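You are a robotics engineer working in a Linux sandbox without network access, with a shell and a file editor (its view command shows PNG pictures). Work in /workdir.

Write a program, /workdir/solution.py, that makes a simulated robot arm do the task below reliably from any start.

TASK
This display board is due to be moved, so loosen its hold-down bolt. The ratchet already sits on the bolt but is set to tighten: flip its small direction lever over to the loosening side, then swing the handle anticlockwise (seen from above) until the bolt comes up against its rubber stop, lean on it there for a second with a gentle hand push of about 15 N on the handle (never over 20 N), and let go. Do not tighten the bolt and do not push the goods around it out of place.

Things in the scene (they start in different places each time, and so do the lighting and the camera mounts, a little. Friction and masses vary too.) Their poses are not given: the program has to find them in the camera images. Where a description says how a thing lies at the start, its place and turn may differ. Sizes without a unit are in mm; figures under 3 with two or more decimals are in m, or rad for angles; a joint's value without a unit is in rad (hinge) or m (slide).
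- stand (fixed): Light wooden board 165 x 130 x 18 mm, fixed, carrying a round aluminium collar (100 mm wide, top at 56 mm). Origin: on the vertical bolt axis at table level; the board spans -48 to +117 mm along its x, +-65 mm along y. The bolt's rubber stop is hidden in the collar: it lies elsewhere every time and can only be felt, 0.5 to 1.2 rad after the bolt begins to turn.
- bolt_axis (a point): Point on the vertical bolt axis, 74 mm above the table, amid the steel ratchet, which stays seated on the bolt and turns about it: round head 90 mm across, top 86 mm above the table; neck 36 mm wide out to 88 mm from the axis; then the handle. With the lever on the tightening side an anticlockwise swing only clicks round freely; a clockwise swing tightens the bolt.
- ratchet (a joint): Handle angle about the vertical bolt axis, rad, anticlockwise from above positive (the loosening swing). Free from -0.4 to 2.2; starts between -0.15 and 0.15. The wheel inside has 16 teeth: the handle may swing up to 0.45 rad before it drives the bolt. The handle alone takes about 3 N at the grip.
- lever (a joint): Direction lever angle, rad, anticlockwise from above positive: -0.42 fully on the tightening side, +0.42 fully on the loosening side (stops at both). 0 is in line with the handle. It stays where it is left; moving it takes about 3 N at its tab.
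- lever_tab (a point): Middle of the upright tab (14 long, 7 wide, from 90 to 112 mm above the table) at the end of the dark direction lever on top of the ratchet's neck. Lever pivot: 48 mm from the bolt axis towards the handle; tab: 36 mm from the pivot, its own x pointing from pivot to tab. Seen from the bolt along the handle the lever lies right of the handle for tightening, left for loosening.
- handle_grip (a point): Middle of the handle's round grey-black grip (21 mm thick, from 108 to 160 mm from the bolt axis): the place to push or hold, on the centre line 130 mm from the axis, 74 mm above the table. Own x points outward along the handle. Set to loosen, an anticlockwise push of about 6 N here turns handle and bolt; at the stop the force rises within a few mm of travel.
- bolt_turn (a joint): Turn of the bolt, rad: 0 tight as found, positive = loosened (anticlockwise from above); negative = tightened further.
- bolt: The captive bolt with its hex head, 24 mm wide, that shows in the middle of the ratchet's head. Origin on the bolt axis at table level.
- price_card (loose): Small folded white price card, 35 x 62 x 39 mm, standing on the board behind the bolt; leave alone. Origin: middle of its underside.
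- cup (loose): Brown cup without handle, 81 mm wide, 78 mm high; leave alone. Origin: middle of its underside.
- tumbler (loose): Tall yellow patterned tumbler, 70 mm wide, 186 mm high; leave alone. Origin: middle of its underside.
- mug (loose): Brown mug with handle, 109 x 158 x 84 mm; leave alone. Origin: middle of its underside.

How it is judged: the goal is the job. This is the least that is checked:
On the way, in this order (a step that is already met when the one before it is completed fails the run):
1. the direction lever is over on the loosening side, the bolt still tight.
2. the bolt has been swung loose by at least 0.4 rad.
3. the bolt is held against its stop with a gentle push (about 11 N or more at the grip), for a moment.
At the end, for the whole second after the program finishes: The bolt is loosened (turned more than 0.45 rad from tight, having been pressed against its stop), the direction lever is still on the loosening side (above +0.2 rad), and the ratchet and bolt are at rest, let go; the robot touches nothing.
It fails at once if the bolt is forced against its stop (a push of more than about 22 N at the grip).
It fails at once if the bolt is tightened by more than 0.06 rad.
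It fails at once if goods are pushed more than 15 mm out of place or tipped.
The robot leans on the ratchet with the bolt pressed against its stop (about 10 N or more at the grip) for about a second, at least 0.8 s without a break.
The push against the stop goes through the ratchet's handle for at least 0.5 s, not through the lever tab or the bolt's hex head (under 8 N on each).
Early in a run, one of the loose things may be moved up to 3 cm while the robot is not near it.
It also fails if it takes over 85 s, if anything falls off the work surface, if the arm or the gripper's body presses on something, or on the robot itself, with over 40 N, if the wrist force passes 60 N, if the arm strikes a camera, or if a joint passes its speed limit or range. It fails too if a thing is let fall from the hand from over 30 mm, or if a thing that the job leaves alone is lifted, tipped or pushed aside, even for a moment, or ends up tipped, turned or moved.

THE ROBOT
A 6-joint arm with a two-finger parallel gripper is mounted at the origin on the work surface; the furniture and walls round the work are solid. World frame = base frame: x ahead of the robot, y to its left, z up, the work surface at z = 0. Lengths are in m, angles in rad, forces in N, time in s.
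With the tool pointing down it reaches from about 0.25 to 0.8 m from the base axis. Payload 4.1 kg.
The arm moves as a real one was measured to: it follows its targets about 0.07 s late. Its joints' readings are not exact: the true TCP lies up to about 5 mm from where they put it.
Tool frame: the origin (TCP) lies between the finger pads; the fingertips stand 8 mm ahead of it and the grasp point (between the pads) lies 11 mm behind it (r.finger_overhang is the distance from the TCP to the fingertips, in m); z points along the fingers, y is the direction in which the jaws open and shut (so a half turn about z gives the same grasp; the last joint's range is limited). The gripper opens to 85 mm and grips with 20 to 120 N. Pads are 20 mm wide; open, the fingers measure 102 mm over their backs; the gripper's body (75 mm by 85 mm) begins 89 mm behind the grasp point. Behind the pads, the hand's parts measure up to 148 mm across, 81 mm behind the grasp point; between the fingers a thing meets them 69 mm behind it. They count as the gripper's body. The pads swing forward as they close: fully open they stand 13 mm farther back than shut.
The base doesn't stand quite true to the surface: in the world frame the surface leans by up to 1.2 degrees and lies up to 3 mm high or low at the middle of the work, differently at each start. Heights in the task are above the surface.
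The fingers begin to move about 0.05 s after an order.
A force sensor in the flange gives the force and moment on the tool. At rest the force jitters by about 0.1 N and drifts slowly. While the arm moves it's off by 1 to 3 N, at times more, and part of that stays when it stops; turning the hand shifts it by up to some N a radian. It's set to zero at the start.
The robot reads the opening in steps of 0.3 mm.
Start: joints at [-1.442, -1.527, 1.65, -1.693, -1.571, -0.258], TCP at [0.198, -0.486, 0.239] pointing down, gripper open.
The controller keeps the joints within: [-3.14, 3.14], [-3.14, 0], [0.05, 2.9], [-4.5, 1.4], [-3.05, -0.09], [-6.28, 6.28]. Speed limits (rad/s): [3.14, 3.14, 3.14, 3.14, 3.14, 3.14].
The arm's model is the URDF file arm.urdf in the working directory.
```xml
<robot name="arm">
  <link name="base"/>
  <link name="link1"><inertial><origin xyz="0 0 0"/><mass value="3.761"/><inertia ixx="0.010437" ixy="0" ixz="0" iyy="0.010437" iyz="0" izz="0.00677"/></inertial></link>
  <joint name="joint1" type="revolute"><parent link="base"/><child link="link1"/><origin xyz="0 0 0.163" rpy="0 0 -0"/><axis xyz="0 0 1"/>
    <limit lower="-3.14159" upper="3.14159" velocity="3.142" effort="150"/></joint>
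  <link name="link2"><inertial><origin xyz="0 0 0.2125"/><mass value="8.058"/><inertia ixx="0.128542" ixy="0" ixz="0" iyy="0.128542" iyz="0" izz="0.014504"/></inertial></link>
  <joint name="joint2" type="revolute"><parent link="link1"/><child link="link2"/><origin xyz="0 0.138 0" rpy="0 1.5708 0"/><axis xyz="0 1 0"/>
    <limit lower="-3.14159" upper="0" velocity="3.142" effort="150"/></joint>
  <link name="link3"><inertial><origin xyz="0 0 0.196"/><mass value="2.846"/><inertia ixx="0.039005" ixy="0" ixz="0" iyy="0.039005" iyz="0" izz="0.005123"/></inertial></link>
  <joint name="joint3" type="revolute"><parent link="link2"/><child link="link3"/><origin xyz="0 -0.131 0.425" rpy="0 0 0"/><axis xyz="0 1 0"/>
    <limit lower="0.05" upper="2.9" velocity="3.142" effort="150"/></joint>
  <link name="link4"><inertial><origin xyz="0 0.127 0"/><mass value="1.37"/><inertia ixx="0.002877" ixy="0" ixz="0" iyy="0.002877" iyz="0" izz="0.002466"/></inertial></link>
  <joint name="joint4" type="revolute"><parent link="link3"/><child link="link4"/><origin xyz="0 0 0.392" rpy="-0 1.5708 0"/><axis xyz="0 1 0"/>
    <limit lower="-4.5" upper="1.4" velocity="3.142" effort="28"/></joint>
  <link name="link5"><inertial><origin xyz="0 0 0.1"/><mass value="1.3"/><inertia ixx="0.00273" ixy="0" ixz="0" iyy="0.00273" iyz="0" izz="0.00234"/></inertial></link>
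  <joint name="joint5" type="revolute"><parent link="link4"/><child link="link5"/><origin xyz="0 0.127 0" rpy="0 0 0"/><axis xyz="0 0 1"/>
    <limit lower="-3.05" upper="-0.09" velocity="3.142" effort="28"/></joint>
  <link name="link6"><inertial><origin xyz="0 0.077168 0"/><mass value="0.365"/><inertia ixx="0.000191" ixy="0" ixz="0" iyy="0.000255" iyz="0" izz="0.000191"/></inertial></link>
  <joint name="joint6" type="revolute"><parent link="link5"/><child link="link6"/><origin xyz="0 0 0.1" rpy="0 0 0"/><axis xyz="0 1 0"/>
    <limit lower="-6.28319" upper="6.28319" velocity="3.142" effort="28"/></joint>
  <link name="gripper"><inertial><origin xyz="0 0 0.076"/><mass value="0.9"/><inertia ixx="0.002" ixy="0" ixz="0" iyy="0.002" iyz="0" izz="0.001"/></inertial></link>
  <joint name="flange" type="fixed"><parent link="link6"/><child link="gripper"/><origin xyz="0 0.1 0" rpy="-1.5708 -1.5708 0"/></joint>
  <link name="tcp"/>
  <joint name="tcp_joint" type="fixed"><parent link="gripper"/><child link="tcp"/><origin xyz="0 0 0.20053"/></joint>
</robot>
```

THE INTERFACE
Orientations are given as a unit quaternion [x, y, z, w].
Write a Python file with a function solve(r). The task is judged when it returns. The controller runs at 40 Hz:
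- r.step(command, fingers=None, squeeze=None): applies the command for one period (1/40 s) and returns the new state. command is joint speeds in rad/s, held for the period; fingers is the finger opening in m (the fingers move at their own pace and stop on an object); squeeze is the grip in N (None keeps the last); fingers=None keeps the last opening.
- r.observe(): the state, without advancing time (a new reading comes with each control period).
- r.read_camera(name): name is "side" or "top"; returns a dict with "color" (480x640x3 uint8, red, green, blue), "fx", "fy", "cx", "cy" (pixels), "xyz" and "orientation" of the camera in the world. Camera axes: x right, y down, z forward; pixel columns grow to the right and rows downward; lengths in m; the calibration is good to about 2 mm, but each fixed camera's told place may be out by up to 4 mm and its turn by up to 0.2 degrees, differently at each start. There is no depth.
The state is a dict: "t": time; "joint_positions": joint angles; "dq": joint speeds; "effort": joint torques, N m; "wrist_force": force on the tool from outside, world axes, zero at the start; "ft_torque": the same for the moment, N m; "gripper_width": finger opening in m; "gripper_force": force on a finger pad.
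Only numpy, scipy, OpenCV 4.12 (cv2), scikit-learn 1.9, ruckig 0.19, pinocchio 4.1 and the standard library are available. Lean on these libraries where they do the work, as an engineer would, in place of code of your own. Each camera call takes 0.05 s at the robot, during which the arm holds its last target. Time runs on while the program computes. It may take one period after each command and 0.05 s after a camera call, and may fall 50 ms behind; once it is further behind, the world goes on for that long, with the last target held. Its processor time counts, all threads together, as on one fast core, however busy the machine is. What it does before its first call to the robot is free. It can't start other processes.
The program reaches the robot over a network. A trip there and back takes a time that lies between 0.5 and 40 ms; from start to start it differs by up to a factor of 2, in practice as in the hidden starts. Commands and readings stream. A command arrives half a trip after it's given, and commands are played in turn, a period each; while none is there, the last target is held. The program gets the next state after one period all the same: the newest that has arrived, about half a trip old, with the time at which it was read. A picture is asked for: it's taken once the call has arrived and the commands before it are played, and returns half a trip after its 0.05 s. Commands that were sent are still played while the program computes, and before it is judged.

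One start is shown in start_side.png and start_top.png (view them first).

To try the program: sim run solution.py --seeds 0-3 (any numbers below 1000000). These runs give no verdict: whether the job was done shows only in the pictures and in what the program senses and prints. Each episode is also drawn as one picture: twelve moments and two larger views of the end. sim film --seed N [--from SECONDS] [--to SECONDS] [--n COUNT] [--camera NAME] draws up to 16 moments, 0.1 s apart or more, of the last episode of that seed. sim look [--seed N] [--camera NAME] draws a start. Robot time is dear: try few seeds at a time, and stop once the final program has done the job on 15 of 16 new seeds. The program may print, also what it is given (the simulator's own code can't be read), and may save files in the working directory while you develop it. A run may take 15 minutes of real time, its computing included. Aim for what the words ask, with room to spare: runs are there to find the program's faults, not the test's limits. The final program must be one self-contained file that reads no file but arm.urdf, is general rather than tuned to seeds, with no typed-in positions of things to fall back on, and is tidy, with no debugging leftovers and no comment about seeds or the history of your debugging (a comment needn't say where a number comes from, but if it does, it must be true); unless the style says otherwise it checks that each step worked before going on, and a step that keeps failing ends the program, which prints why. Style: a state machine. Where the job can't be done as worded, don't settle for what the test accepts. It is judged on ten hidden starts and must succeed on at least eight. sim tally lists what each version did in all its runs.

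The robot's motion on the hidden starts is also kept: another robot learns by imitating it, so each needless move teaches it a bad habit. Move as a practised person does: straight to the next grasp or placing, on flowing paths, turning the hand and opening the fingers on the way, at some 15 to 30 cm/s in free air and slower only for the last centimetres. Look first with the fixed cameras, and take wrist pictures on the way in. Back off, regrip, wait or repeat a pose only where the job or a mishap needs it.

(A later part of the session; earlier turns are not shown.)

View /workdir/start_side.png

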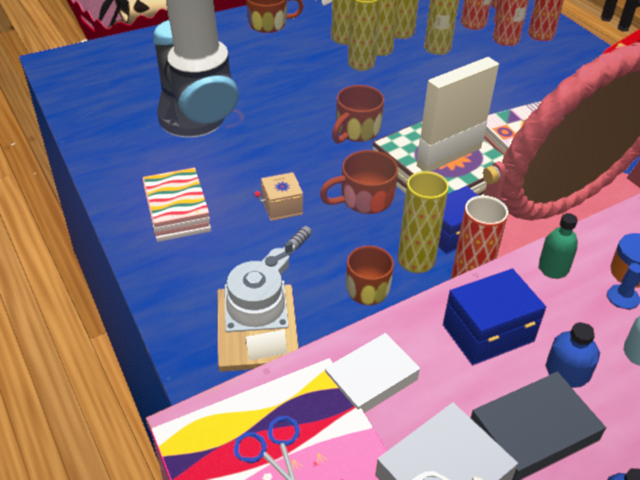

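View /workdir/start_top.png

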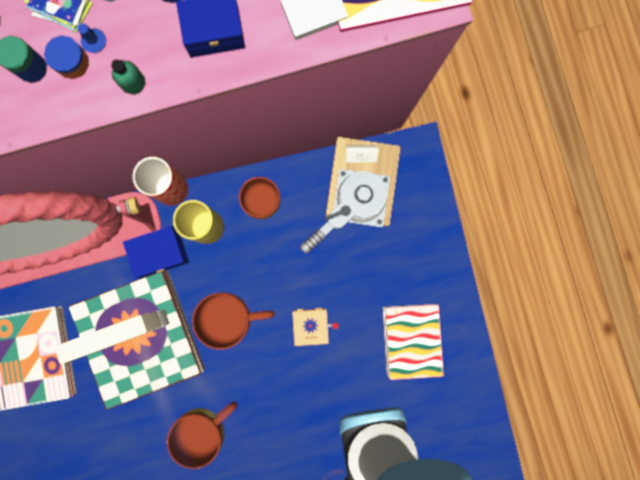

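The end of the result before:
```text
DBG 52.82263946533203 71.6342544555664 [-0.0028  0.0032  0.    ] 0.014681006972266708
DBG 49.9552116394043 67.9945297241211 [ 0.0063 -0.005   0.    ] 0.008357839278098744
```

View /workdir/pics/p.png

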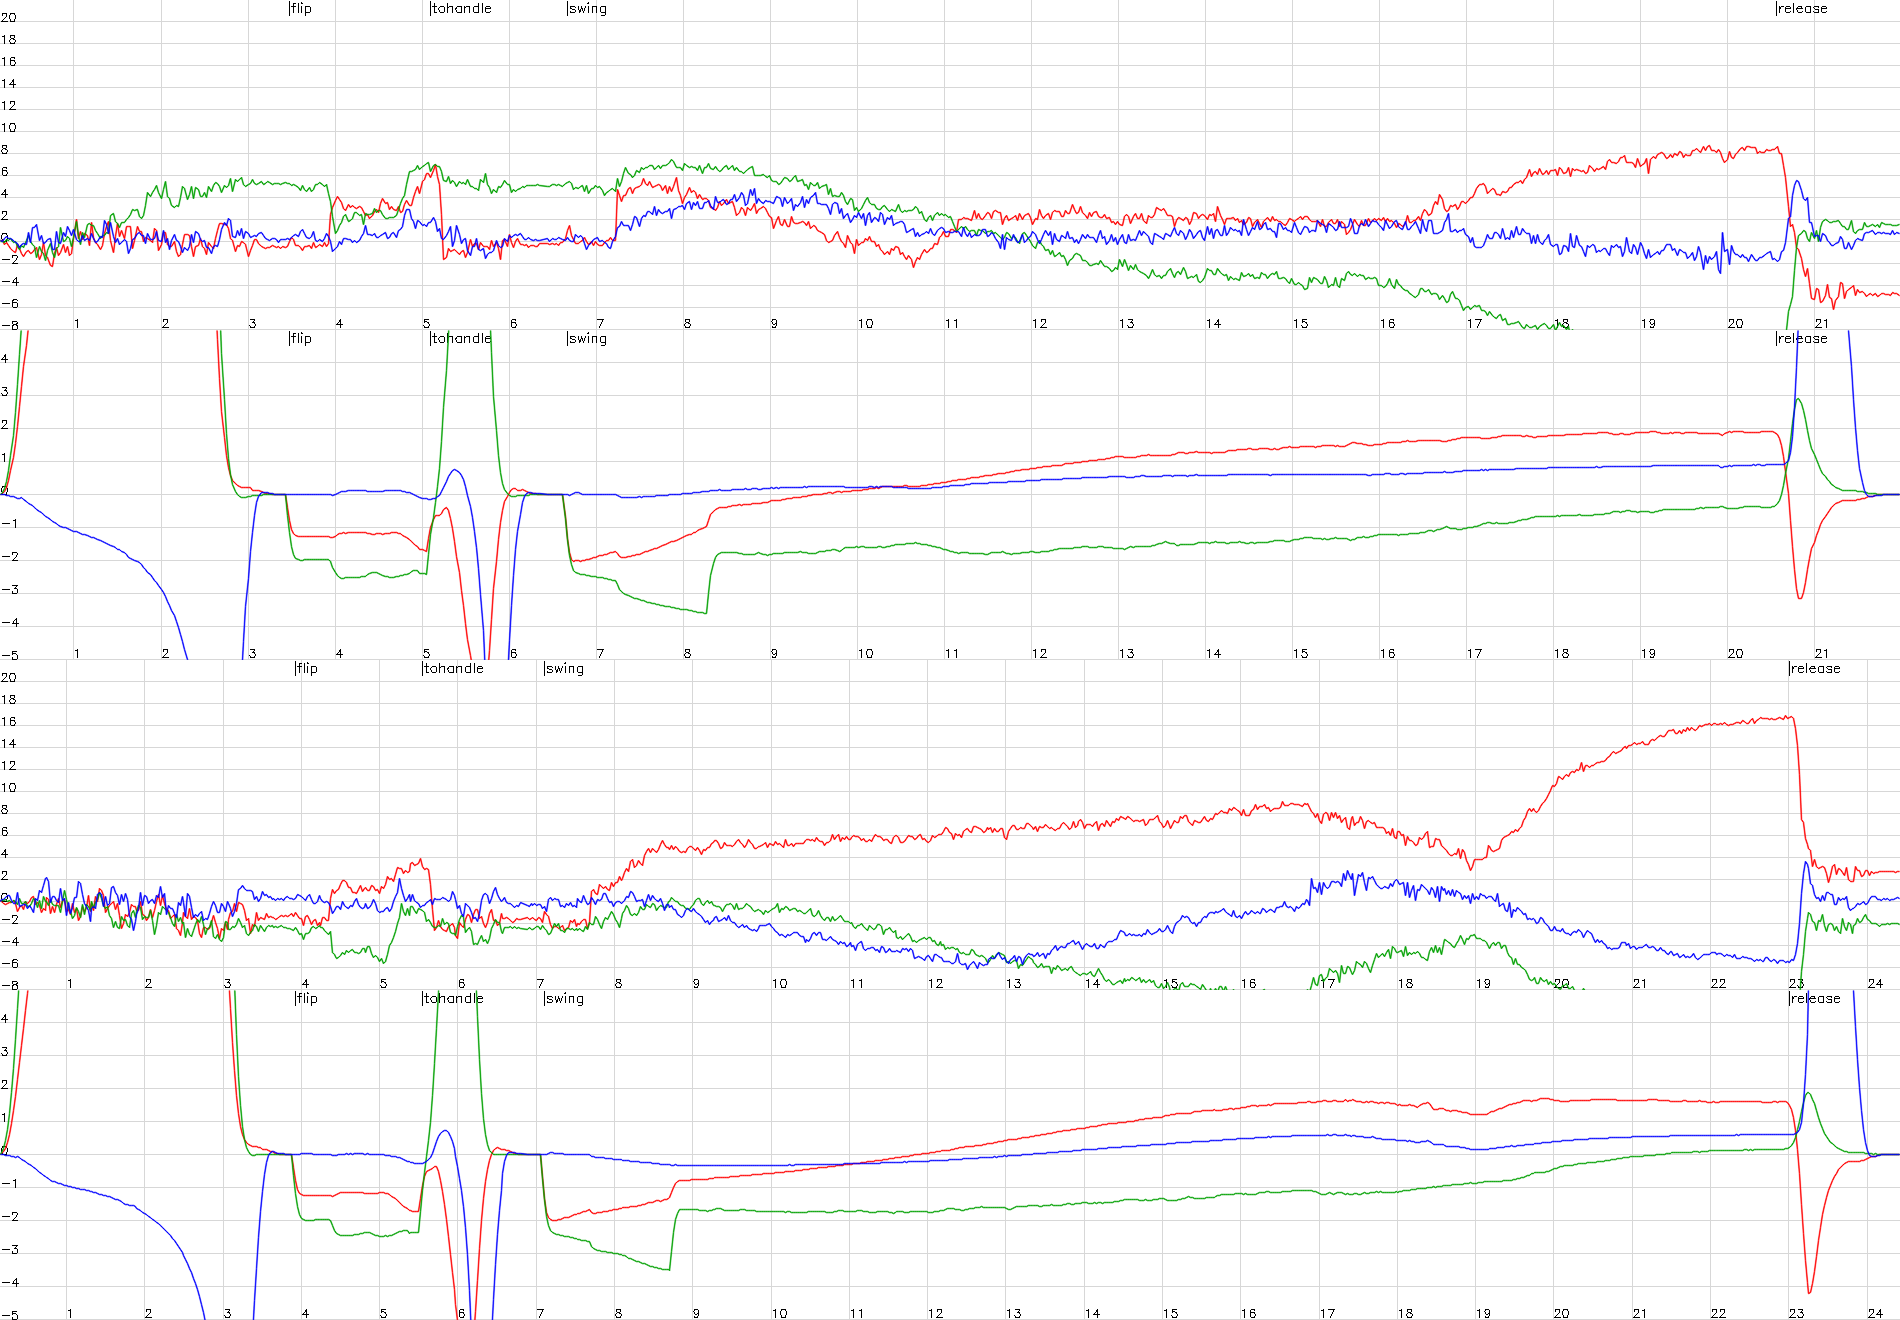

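```bash
cd /workdir; sim film --seed 0 --from 12 --to 22 --n 4 --camera side; cat > dev/crops.py <<'E'
import sys;sys.path.insert(0,'dev')
from plot import *
rows=[]
for f in sorted(glob.glob('data/r_*.pkl'))[-int(sys.argv[1]):]:
    log,pics,marks,R,t,P,Pc,Fo=load(f);T=[]
    for n,i,c in pics[2:]:
        p=Picture(c);pr=lambda X:(lambda q:q[:2]/q[2]*p.focal+p.centre)((X-p.position)@p.axes)
        tip=P[min(i,len(P)-1)];u,v=pr(.6*tip+.4*(R.origin+.08*UP)).astype(int)
        im=cv2.resize(c['color'][v-80:v+60,u-70:u+70,::-1],(560,560),interpolation=cv2.INTER_CUBIC)
        cv2.circle(im,tuple(((pr(tip)-[u-70,v-80]+.5)*4).astype(int)),3,(0,255,0),-1);T.append(im)
    rows.append(np.hstack((T+[T[0]*0]*3)[:3]))
cv2.imwrite('pics/c.png',np.vstack(rows))
E
python dev/crops.py 2
```

View /workdir/pics/c.png

```text
picture: /workdir/pics/part_0_0.png
DBG 52.82263946533203 71.6342544555664 [-0.0028  0.0032  0.    ] 0.014681006972266708
DBG 49.9552116394043 67.9945297241211 [ 0.0063 -0.005   0.    ] 0.008357839278098744
```

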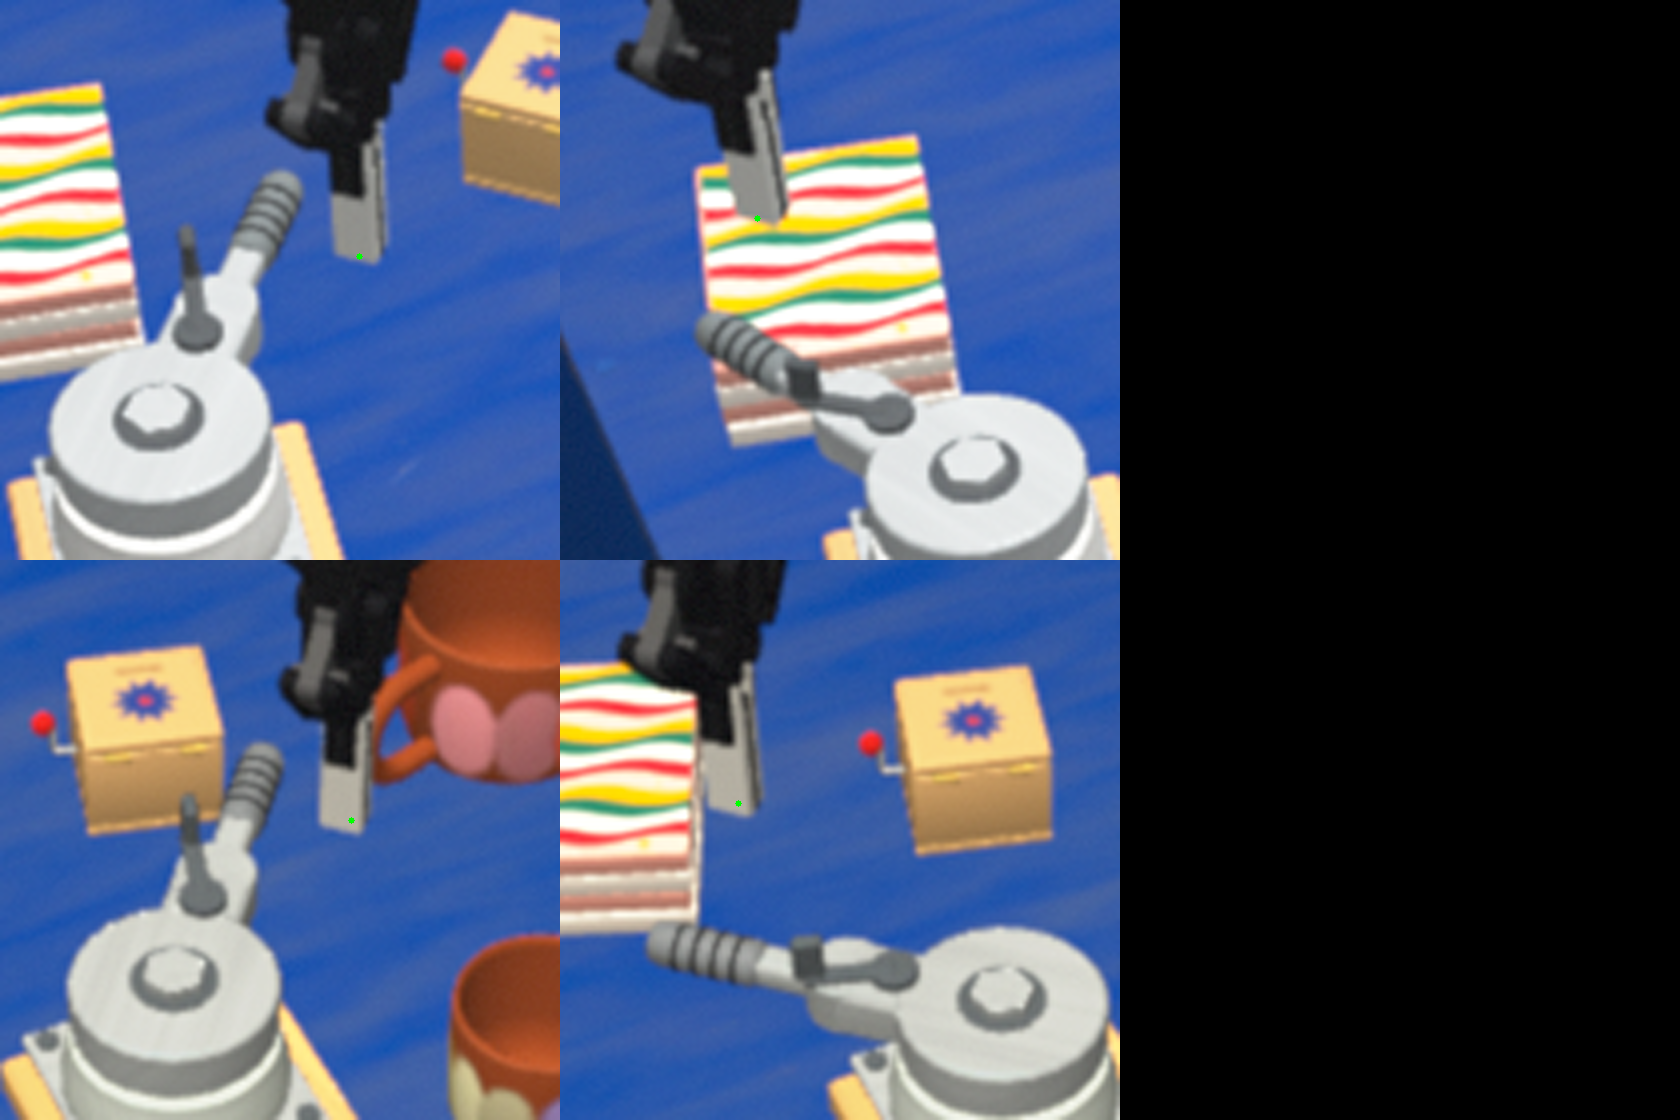

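View /workdir/pics/part_0_0.png

```bash
cd /workdir; cat > dev/d.py <<'E'
import sys;sys.path.insert(0,'dev')
from plot import *
np.set_printoptions(precision=2,suppress=True,linewidth=200)
for f in sorted(glob.glob('data/r_*.pkl'))[-2:]:
    log,pics,marks,R,t,P,Pc,Fo=load(f)
    i=dict(marks)['swing'];B=np.array([R.outward,R.forward,UP]);M=-np.array([s['ft_torque'] for c,s in log])
    F0=Fo[i-4:i].mean(0);M0=M[i-4:i].mean(0)
    for k in range(i,len(t),16):
        f=B@(Fo[k:k+4].mean(0)-F0);m=B@(M[k:k+4].mean(0)-M0)
        print('%.1f'%t[k],B@(P[k]-R.origin)*1000,f,m,'F from M',np.array([-m[1],m[0]])/.2,round(log[k][1]['gripper_width'],4),round(log[k][1]['gripper_force'],1))
E
python dev/d.py
```

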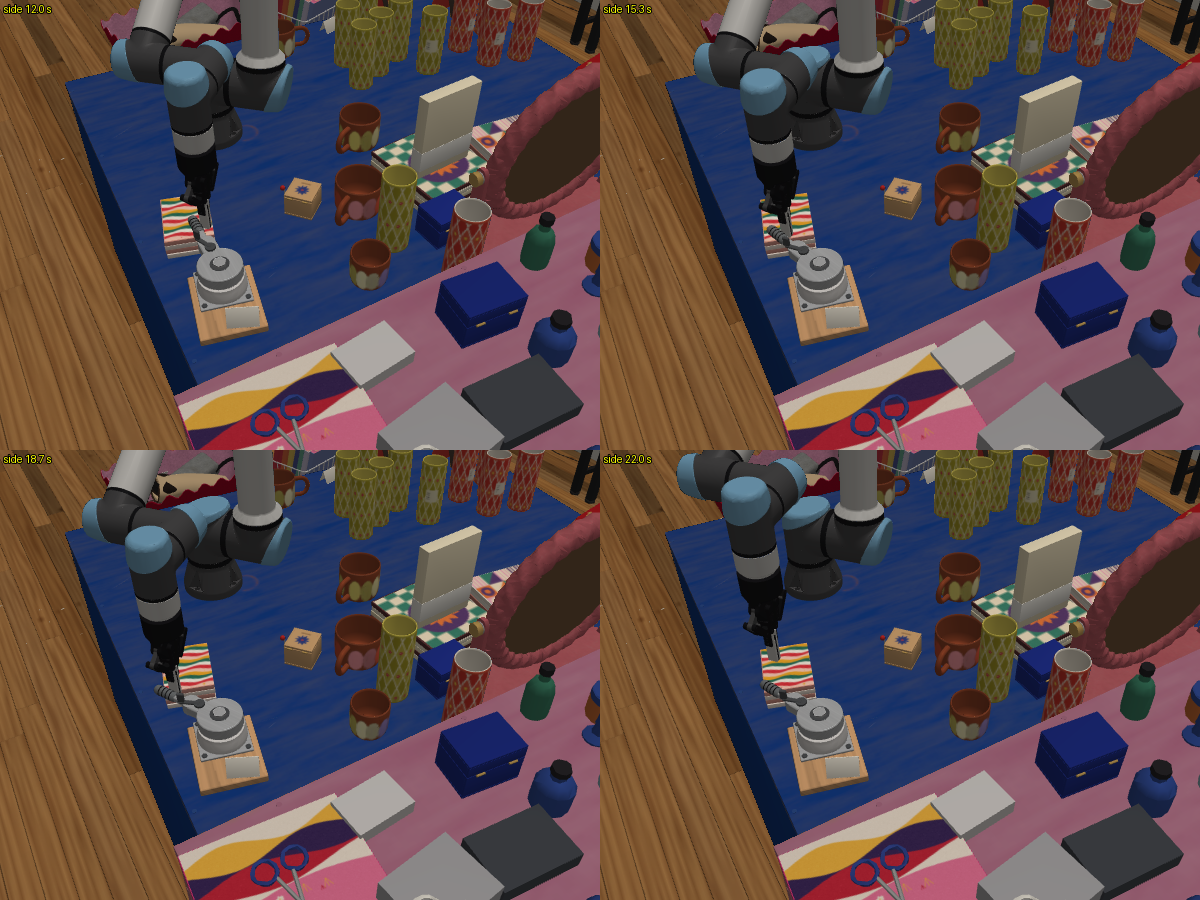

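```text
DBG 52.82263946533203 71.6342544555664 [-0.  0.  0.] 0.014681006972266708
6.6 [140.  -33.5  64. ] [ 0.3   0.43 -0.12] [ 0.06 -0.01 -0.  ] F from M [0.04 0.3 ] 0.0 0.0
7.0 [141.73 -19.7   64.01] [-0.52 -0.01 -0.28] [-0.    0.02 -0.  ] F from M [-0.08 -0.  ] 0.0 0.0
7.4 [141.9   -4.18  64.08] [0.74 5.8  1.75] [ 1.68 -0.29 -0.03] F from M [1.47 8.4 ] 0.0 2.6
7.8 [140.24  11.7   64.01] [0.84 6.71 2.51] [ 1.89 -0.29 -0.04] F from M [1.46 9.46] 0.0 2.9
8.2 [136.71  27.31  63.91] [0.17 5.85 3.3 ] [ 1.81 -0.09 -0.02] F from M [0.47 9.03] 0.0 2.9
8.6 [134.    35.7   63.84] [-0.25  5.13  3.77] [ 1.67  0.04 -0.02] F from M [-0.2   8.37] 0.0 2.7
9.0 [131.69  41.65  63.8 ] [-0.99  4.    3.64] [ 1.41  0.17 -0.01] F from M [-0.86  7.06] 0.0 2.1
9.4 [129.08  47.56  63.77] [-1.28  3.81  3.8 ] [ 1.23  0.32 -0.  ] F from M [-1.58  6.14] -0.0 2.0
9.8 [126.11  53.41  63.76] [-1.79  2.    1.94] [0.68 0.46 0.01] F from M [-2.28  3.4 ] -0.0 1.2
10.2 [122.89  59.04  63.78] [-2.09  1.2   1.91] [0.45 0.57 0.02] F from M [-2.87  2.27] -0.0 1.2
10.6 [119.34  64.51  63.82] [-1.66  0.41  0.53] [0.18 0.53 0.02] F from M [-2.64  0.88] -0.0 0.7
11.0 [115.78  69.57  63.75] [-4.14  2.07  0.65] [0.69 1.16 0.03] F from M [-5.78  3.46] -0.0 1.9
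11.4 [112.14  74.33  63.66] [-5.97  2.56  0.57] [0.83 1.67 0.05] F from M [-8.33  4.14] -0.0 2.8
11.8 [108.46  78.72  63.6 ] [-6.36  2.04 -0.1 ] [0.66 1.92 0.06] F from M [-9.61  3.3 ] -0.0 3.0
12.2 [104.61  82.96  63.55] [-7.82  1.29 -0.07] [0.38 2.14 0.07] F from M [-10.68   1.88] -0.0 3.0
12.6 [100.89  86.72  63.49] [-8.28  0.23  0.19] [0.1  2.33 0.08] F from M [-11.65   0.52] -0.0 2.8
13.0 [96.94 90.36 63.46] [-8.1  -0.12  0.01] [-0.07  2.35  0.08] F from M [-11.74  -0.36] -0.0 2.9
13.4 [92.72 93.85 63.45] [-9.39 -0.54  0.2 ] [-0.15  2.44  0.09] F from M [-12.2   -0.77] -0.0 3.1
13.8 [88.66 97.01 63.42] [-8.87 -1.17  0.41] [-0.29  2.44  0.08] F from M [-12.21  -1.46] -0.0 3.0
14.2 [84.43 99.98 63.41] [-8.65 -1.42  0.68] [-0.35  2.42  0.09] F from M [-12.09  -1.77] -0.0 3.1
14.6 [ 79.98 102.87  63.4 ] [-8.19 -1.48  1.16] [-0.37  2.39  0.08] F from M [-11.95  -1.87] -0.0 3.2
15.0 [ 75.39 105.61  63.39] [-8.77 -2.26  0.71] [-0.59  2.41  0.09] F from M [-12.03  -2.93] -0.0 3.1
15.4 [ 70.82 108.06  63.4 ] [-8.41 -2.43  0.99] [-0.59  2.35  0.09] F from M [-11.77  -2.97] -0.0 3.2
15.8 [ 65.93 110.44  63.41] [-8.08 -2.18  1.5 ] [-0.66  2.24  0.08] F from M [-11.19  -3.31] -0.0 2.9
16.2 [ 61.23 112.56  63.38] [-8.26 -3.21  1.08] [-0.85  2.36  0.09] F from M [-11.79  -4.27] -0.0 3.1
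16.6 [ 56.67 114.43  63.33] [-10.3   -3.23   0.59] [-0.99  2.83  0.11] F from M [-14.16  -4.94] -0.0 4.0
17.0 [ 52.88 115.87  63.28] [-10.97  -4.24  -0.39] [-1.2   3.19  0.12] F from M [-15.95  -6.01] -0.0 4.4
17.4 [ 49.83 116.96  63.24] [-11.68  -5.63   0.19] [-1.47  3.45  0.13] F from M [-17.26  -7.35] -0.0 4.9
17.8 [ 47.26 117.82  63.2 ] [-13.17  -5.53  -0.22] [-1.67  3.68  0.14] F from M [-18.39  -8.37] -0.0 5.3
18.2 [ 45.37 118.4   63.19] [-13.39  -6.37  -0.44] [-1.83  3.92  0.15] F from M [-19.58  -9.16] -0.0 5.5
18.6 [ 43.62 118.93  63.15] [-14.18  -6.95  -0.85] [-2.    4.05  0.15] F from M [-20.26  -9.99] -0.0 6.0
19.0 [ 42.32 119.31  63.14] [-13.96  -7.08  -1.42] [-2.03  4.14  0.16] F from M [-20.7  -10.16] -0.0 6.1
19.4 [ 41.19 119.6   63.13] [-14.86  -7.44  -1.13] [-2.18  4.31  0.16] F from M [-21.55 -10.89] -0.0 6.4
19.8 [ 40.43 119.81  63.11] [-15.06  -7.46  -2.17] [-2.22  4.37  0.16] F from M [-21.87 -11.1 ] -0.0 6.5
20.2 [ 39.62 120.02  63.11] [-15.41  -7.7   -1.77] [-2.32  4.45  0.16] F from M [-22.27 -11.58] -0.0 6.6
20.6 [ 39.2  120.13  63.11] [-10.83  -6.5    0.66] [-1.92  3.3   0.13] F from M [-16.52  -9.6 ] -0.0 6.3
21.0 [ 54.41 117.14  88.97] [ 0.13 -0.2   0.23] [-0.01  0.02  0.  ] F from M [-0.1  -0.07] 0.0 0.0
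21.4 [ 57.02 116.77 140.37] [-0.53 -0.4  -0.18] [-0.    0.02  0.  ] F from M [-0.1  -0.02] 0.0 0.0
21.8 [ 57.24 116.78 144.  ] [-0.04  0.02  0.53] [-0.  0.  0.] F from M [-0.02 -0.02] 0.0 0.0
DBG 49.9552116394043 67.9945297241211 [ 0.01 -0.01  0.  ] 0.008357839278098744
7.1 [139.99 -33.5   64.  ] [-0.33  0.54 -0.18] [ 0.06 -0.02 -0.  ] F from M [0.08 0.28] 0.0 0.0
7.5 [141.73 -19.71  64.  ] [-0.18 -0.38  0.13] [ 0.  0. -0.] F from M [-0.01  0.01] 0.0 0.0
7.9 [141.86  -3.96  64.12] [0.93 2.75 0.49] [ 0.89 -0.25 -0.03] F from M [1.25 4.43] 0.0 1.4
8.3 [140.02  11.78  64.23] [0.8  4.77 0.38] [ 1.52 -0.35 -0.04] F from M [1.76 7.62] 0.0 2.3
8.7 [136.33  27.21  64.32] [ 0.94  6.27 -0.2 ] [ 1.88 -0.27 -0.04] F from M [1.35 9.38] 0.0 2.9
9.1 [133.55  35.53  64.34] [ 0.6   5.8  -1.24] [ 1.82 -0.16 -0.04] F from M [0.82 9.12] 0.0 2.7
9.5 [131.28  41.27  64.34] [-0.11  6.16 -1.66] [ 1.8  -0.05 -0.04] F from M [0.23 9.02] -0.0 2.7
9.9 [128.78  46.84  64.34] [-0.84  5.72 -1.87] [ 1.77  0.11 -0.03] F from M [-0.53  8.84] -0.0 2.8
10.3 [125.99  52.38  64.33] [-0.85  5.76 -2.61] [ 1.7   0.29 -0.02] F from M [-1.43  8.49] -0.0 2.8
10.7 [122.98  57.73  64.31] [-1.83  5.24 -3.1 ] [ 1.61  0.48 -0.01] F from M [-2.42  8.03] -0.0 2.8
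11.1 [119.8   62.86  64.28] [-2.74  5.09 -3.67] [1.49 0.69 0.  ] F from M [-3.44  7.43] -0.0 2.8
11.5 [116.4   67.83  64.26] [-3.03  4.43 -4.2 ] [1.34 0.91 0.01] F from M [-4.55  6.7 ] -0.0 2.8
11.9 [112.74  72.72  64.22] [-4.01  3.9  -4.89] [1.16 1.14 0.01] F from M [-5.7  5.8] -0.0 2.9
12.3 [108.89  77.41  64.17] [-4.85  3.22 -5.27] [0.95 1.37 0.03] F from M [-6.84  4.76] -0.0 2.9
12.7 [105.02  81.73  64.1 ] [-5.87  2.53 -5.49] [0.78 1.53 0.04] F from M [-7.67  3.92] -0.0 2.9
13.1 [101.04  85.82  64.04] [-6.35  2.04 -4.86] [0.59 1.7  0.05] F from M [-8.52  2.96] -0.0 3.0
13.5 [96.92 89.71 63.96] [-6.65  1.44 -4.62] [0.39 1.85 0.06] F from M [-9.25  1.95] -0.0 3.0
13.9 [92.65 93.4  63.89] [-7.25  0.72 -3.55] [0.21 1.97 0.07] F from M [-9.86  1.04] -0.0 3.0
14.3 [88.3  96.85 63.82] [-7.67 -0.27 -3.41] [0.01 2.08 0.08] F from M [-10.38   0.06] -0.0 3.0
14.7 [ 83.95 100.02  63.74] [-7.69 -0.39 -2.75] [-0.15  2.15  0.07] F from M [-10.75  -0.75] -0.0 3.0
15.1 [ 79.44 103.    63.68] [-7.71 -1.78 -2.32] [-0.33  2.22  0.07] F from M [-11.08  -1.67] -0.0 3.1
15.5 [ 74.71 105.86  63.61] [-7.88 -1.86 -1.3 ] [-0.46  2.24  0.08] F from M [-11.19  -2.28] -0.0 3.1
15.9 [ 70.03 108.42  63.54] [-8.8  -2.28 -0.94] [-0.59  2.35  0.1 ] F from M [-11.75  -2.93] -0.0 3.2
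16.3 [ 65.58 110.64  63.48] [-8.83 -2.54 -0.53] [-0.71  2.45  0.09] F from M [-12.25  -3.57] -0.0 3.4
16.7 [ 61.16 112.61  63.44] [-8.9  -3.07 -0.33] [-0.81  2.46  0.1 ] F from M [-12.32  -4.03] -0.0 3.4
17.1 [ 56.52 114.37  63.41] [-7.22 -2.02  1.7 ] [-0.53  1.98  0.08] F from M [-9.91 -2.67] -0.0 3.0
17.5 [ 51.04 116.21  63.45] [-6.29 -1.78  2.52] [-0.47  1.71  0.06] F from M [-8.57 -2.37] -0.0 2.5
17.9 [ 45.04 117.93  63.54] [-4.71 -1.27  1.8 ] [-0.38  1.22  0.04] F from M [-6.08 -1.9 ] -0.0 2.1
18.3 [ 38.65 119.44  63.64] [-4.32 -2.29  1.53] [-0.57  1.24  0.05] F from M [-6.18 -2.86] -0.0 1.8
18.7 [ 32.15 120.6   63.77] [-2.35 -1.79  1.04] [-0.34  0.73  0.02] F from M [-3.64 -1.72] -0.0 1.1
19.1 [ 25.64 121.48  63.86] [-2.1  -1.77  0.74] [-0.29  0.55  0.02] F from M [-2.73 -1.43] -0.0 0.8
19.5 [ 19.48 122.27  63.75] [-4.24 -3.8  -0.46] [-0.94  1.23  0.04] F from M [-6.16 -4.7 ] -0.0 2.0
19.9 [ 13.58 122.78  63.65] [-7.11 -5.84 -1.96] [-1.59  2.02  0.02] F from M [-10.1   -7.95] -0.0 3.3
20.3 [  9.36 122.95  63.56] [-9.38 -7.16 -2.42] [-1.98  2.58 -0.  ] F from M [-12.89  -9.92] -0.0 4.5
20.7 [  6.28 123.    63.51] [-10.23  -8.83  -4.01] [-2.35  2.95 -0.02] F from M [-14.77 -11.76] -0.0 5.2
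21.1 [  4.05 122.99  63.47] [-11.07  -9.47  -3.87] [-2.59  3.21 -0.02] F from M [-16.03 -12.97] -0.0 5.8
21.5 [  2.44 122.96  63.44] [-12.03  -9.87  -4.43] [-2.79  3.4  -0.02] F from M [-16.99 -13.96] -0.0 6.2
21.9 [  1.39 122.93  63.42] [-12.45 -10.31  -4.61] [-2.92  3.51 -0.02] F from M [-17.57 -14.59] -0.0 6.5
22.3 [  0.7  122.91  63.41] [-12.52 -10.65  -4.8 ] [-3.    3.59 -0.02] F from M [-17.96 -14.99] -0.0 6.7
22.7 [  0.15 122.89  63.4 ] [-12.85 -10.83  -5.01] [-3.07  3.65 -0.03] F from M [-18.27 -15.33] -0.0 6.8
23.1 [ -0.08 122.87  63.41] [-8.73 -8.41 -2.21] [-2.43  2.49 -0.01] F from M [-12.45 -12.17] -0.0 6.4
23.5 [ 15.55 124.65  88.98] [-0.07 -0.59  1.02] [ 0.    0.02 -0.01] F from M [-0.1  0. ] 0.0 0.0
23.9 [ 18.17 125.07 140.37] [-0.2  -0.03  0.13] [ 0.   -0.01 -0.  ] F from M [0.05 0.02] 0.0 0.0
24.3 [ 18.38 125.13 144.  ] [-0.37 -0.36  0.46] [ 0. -0.  0.] F from M [0.01 0.01] 0.0 0.0
```

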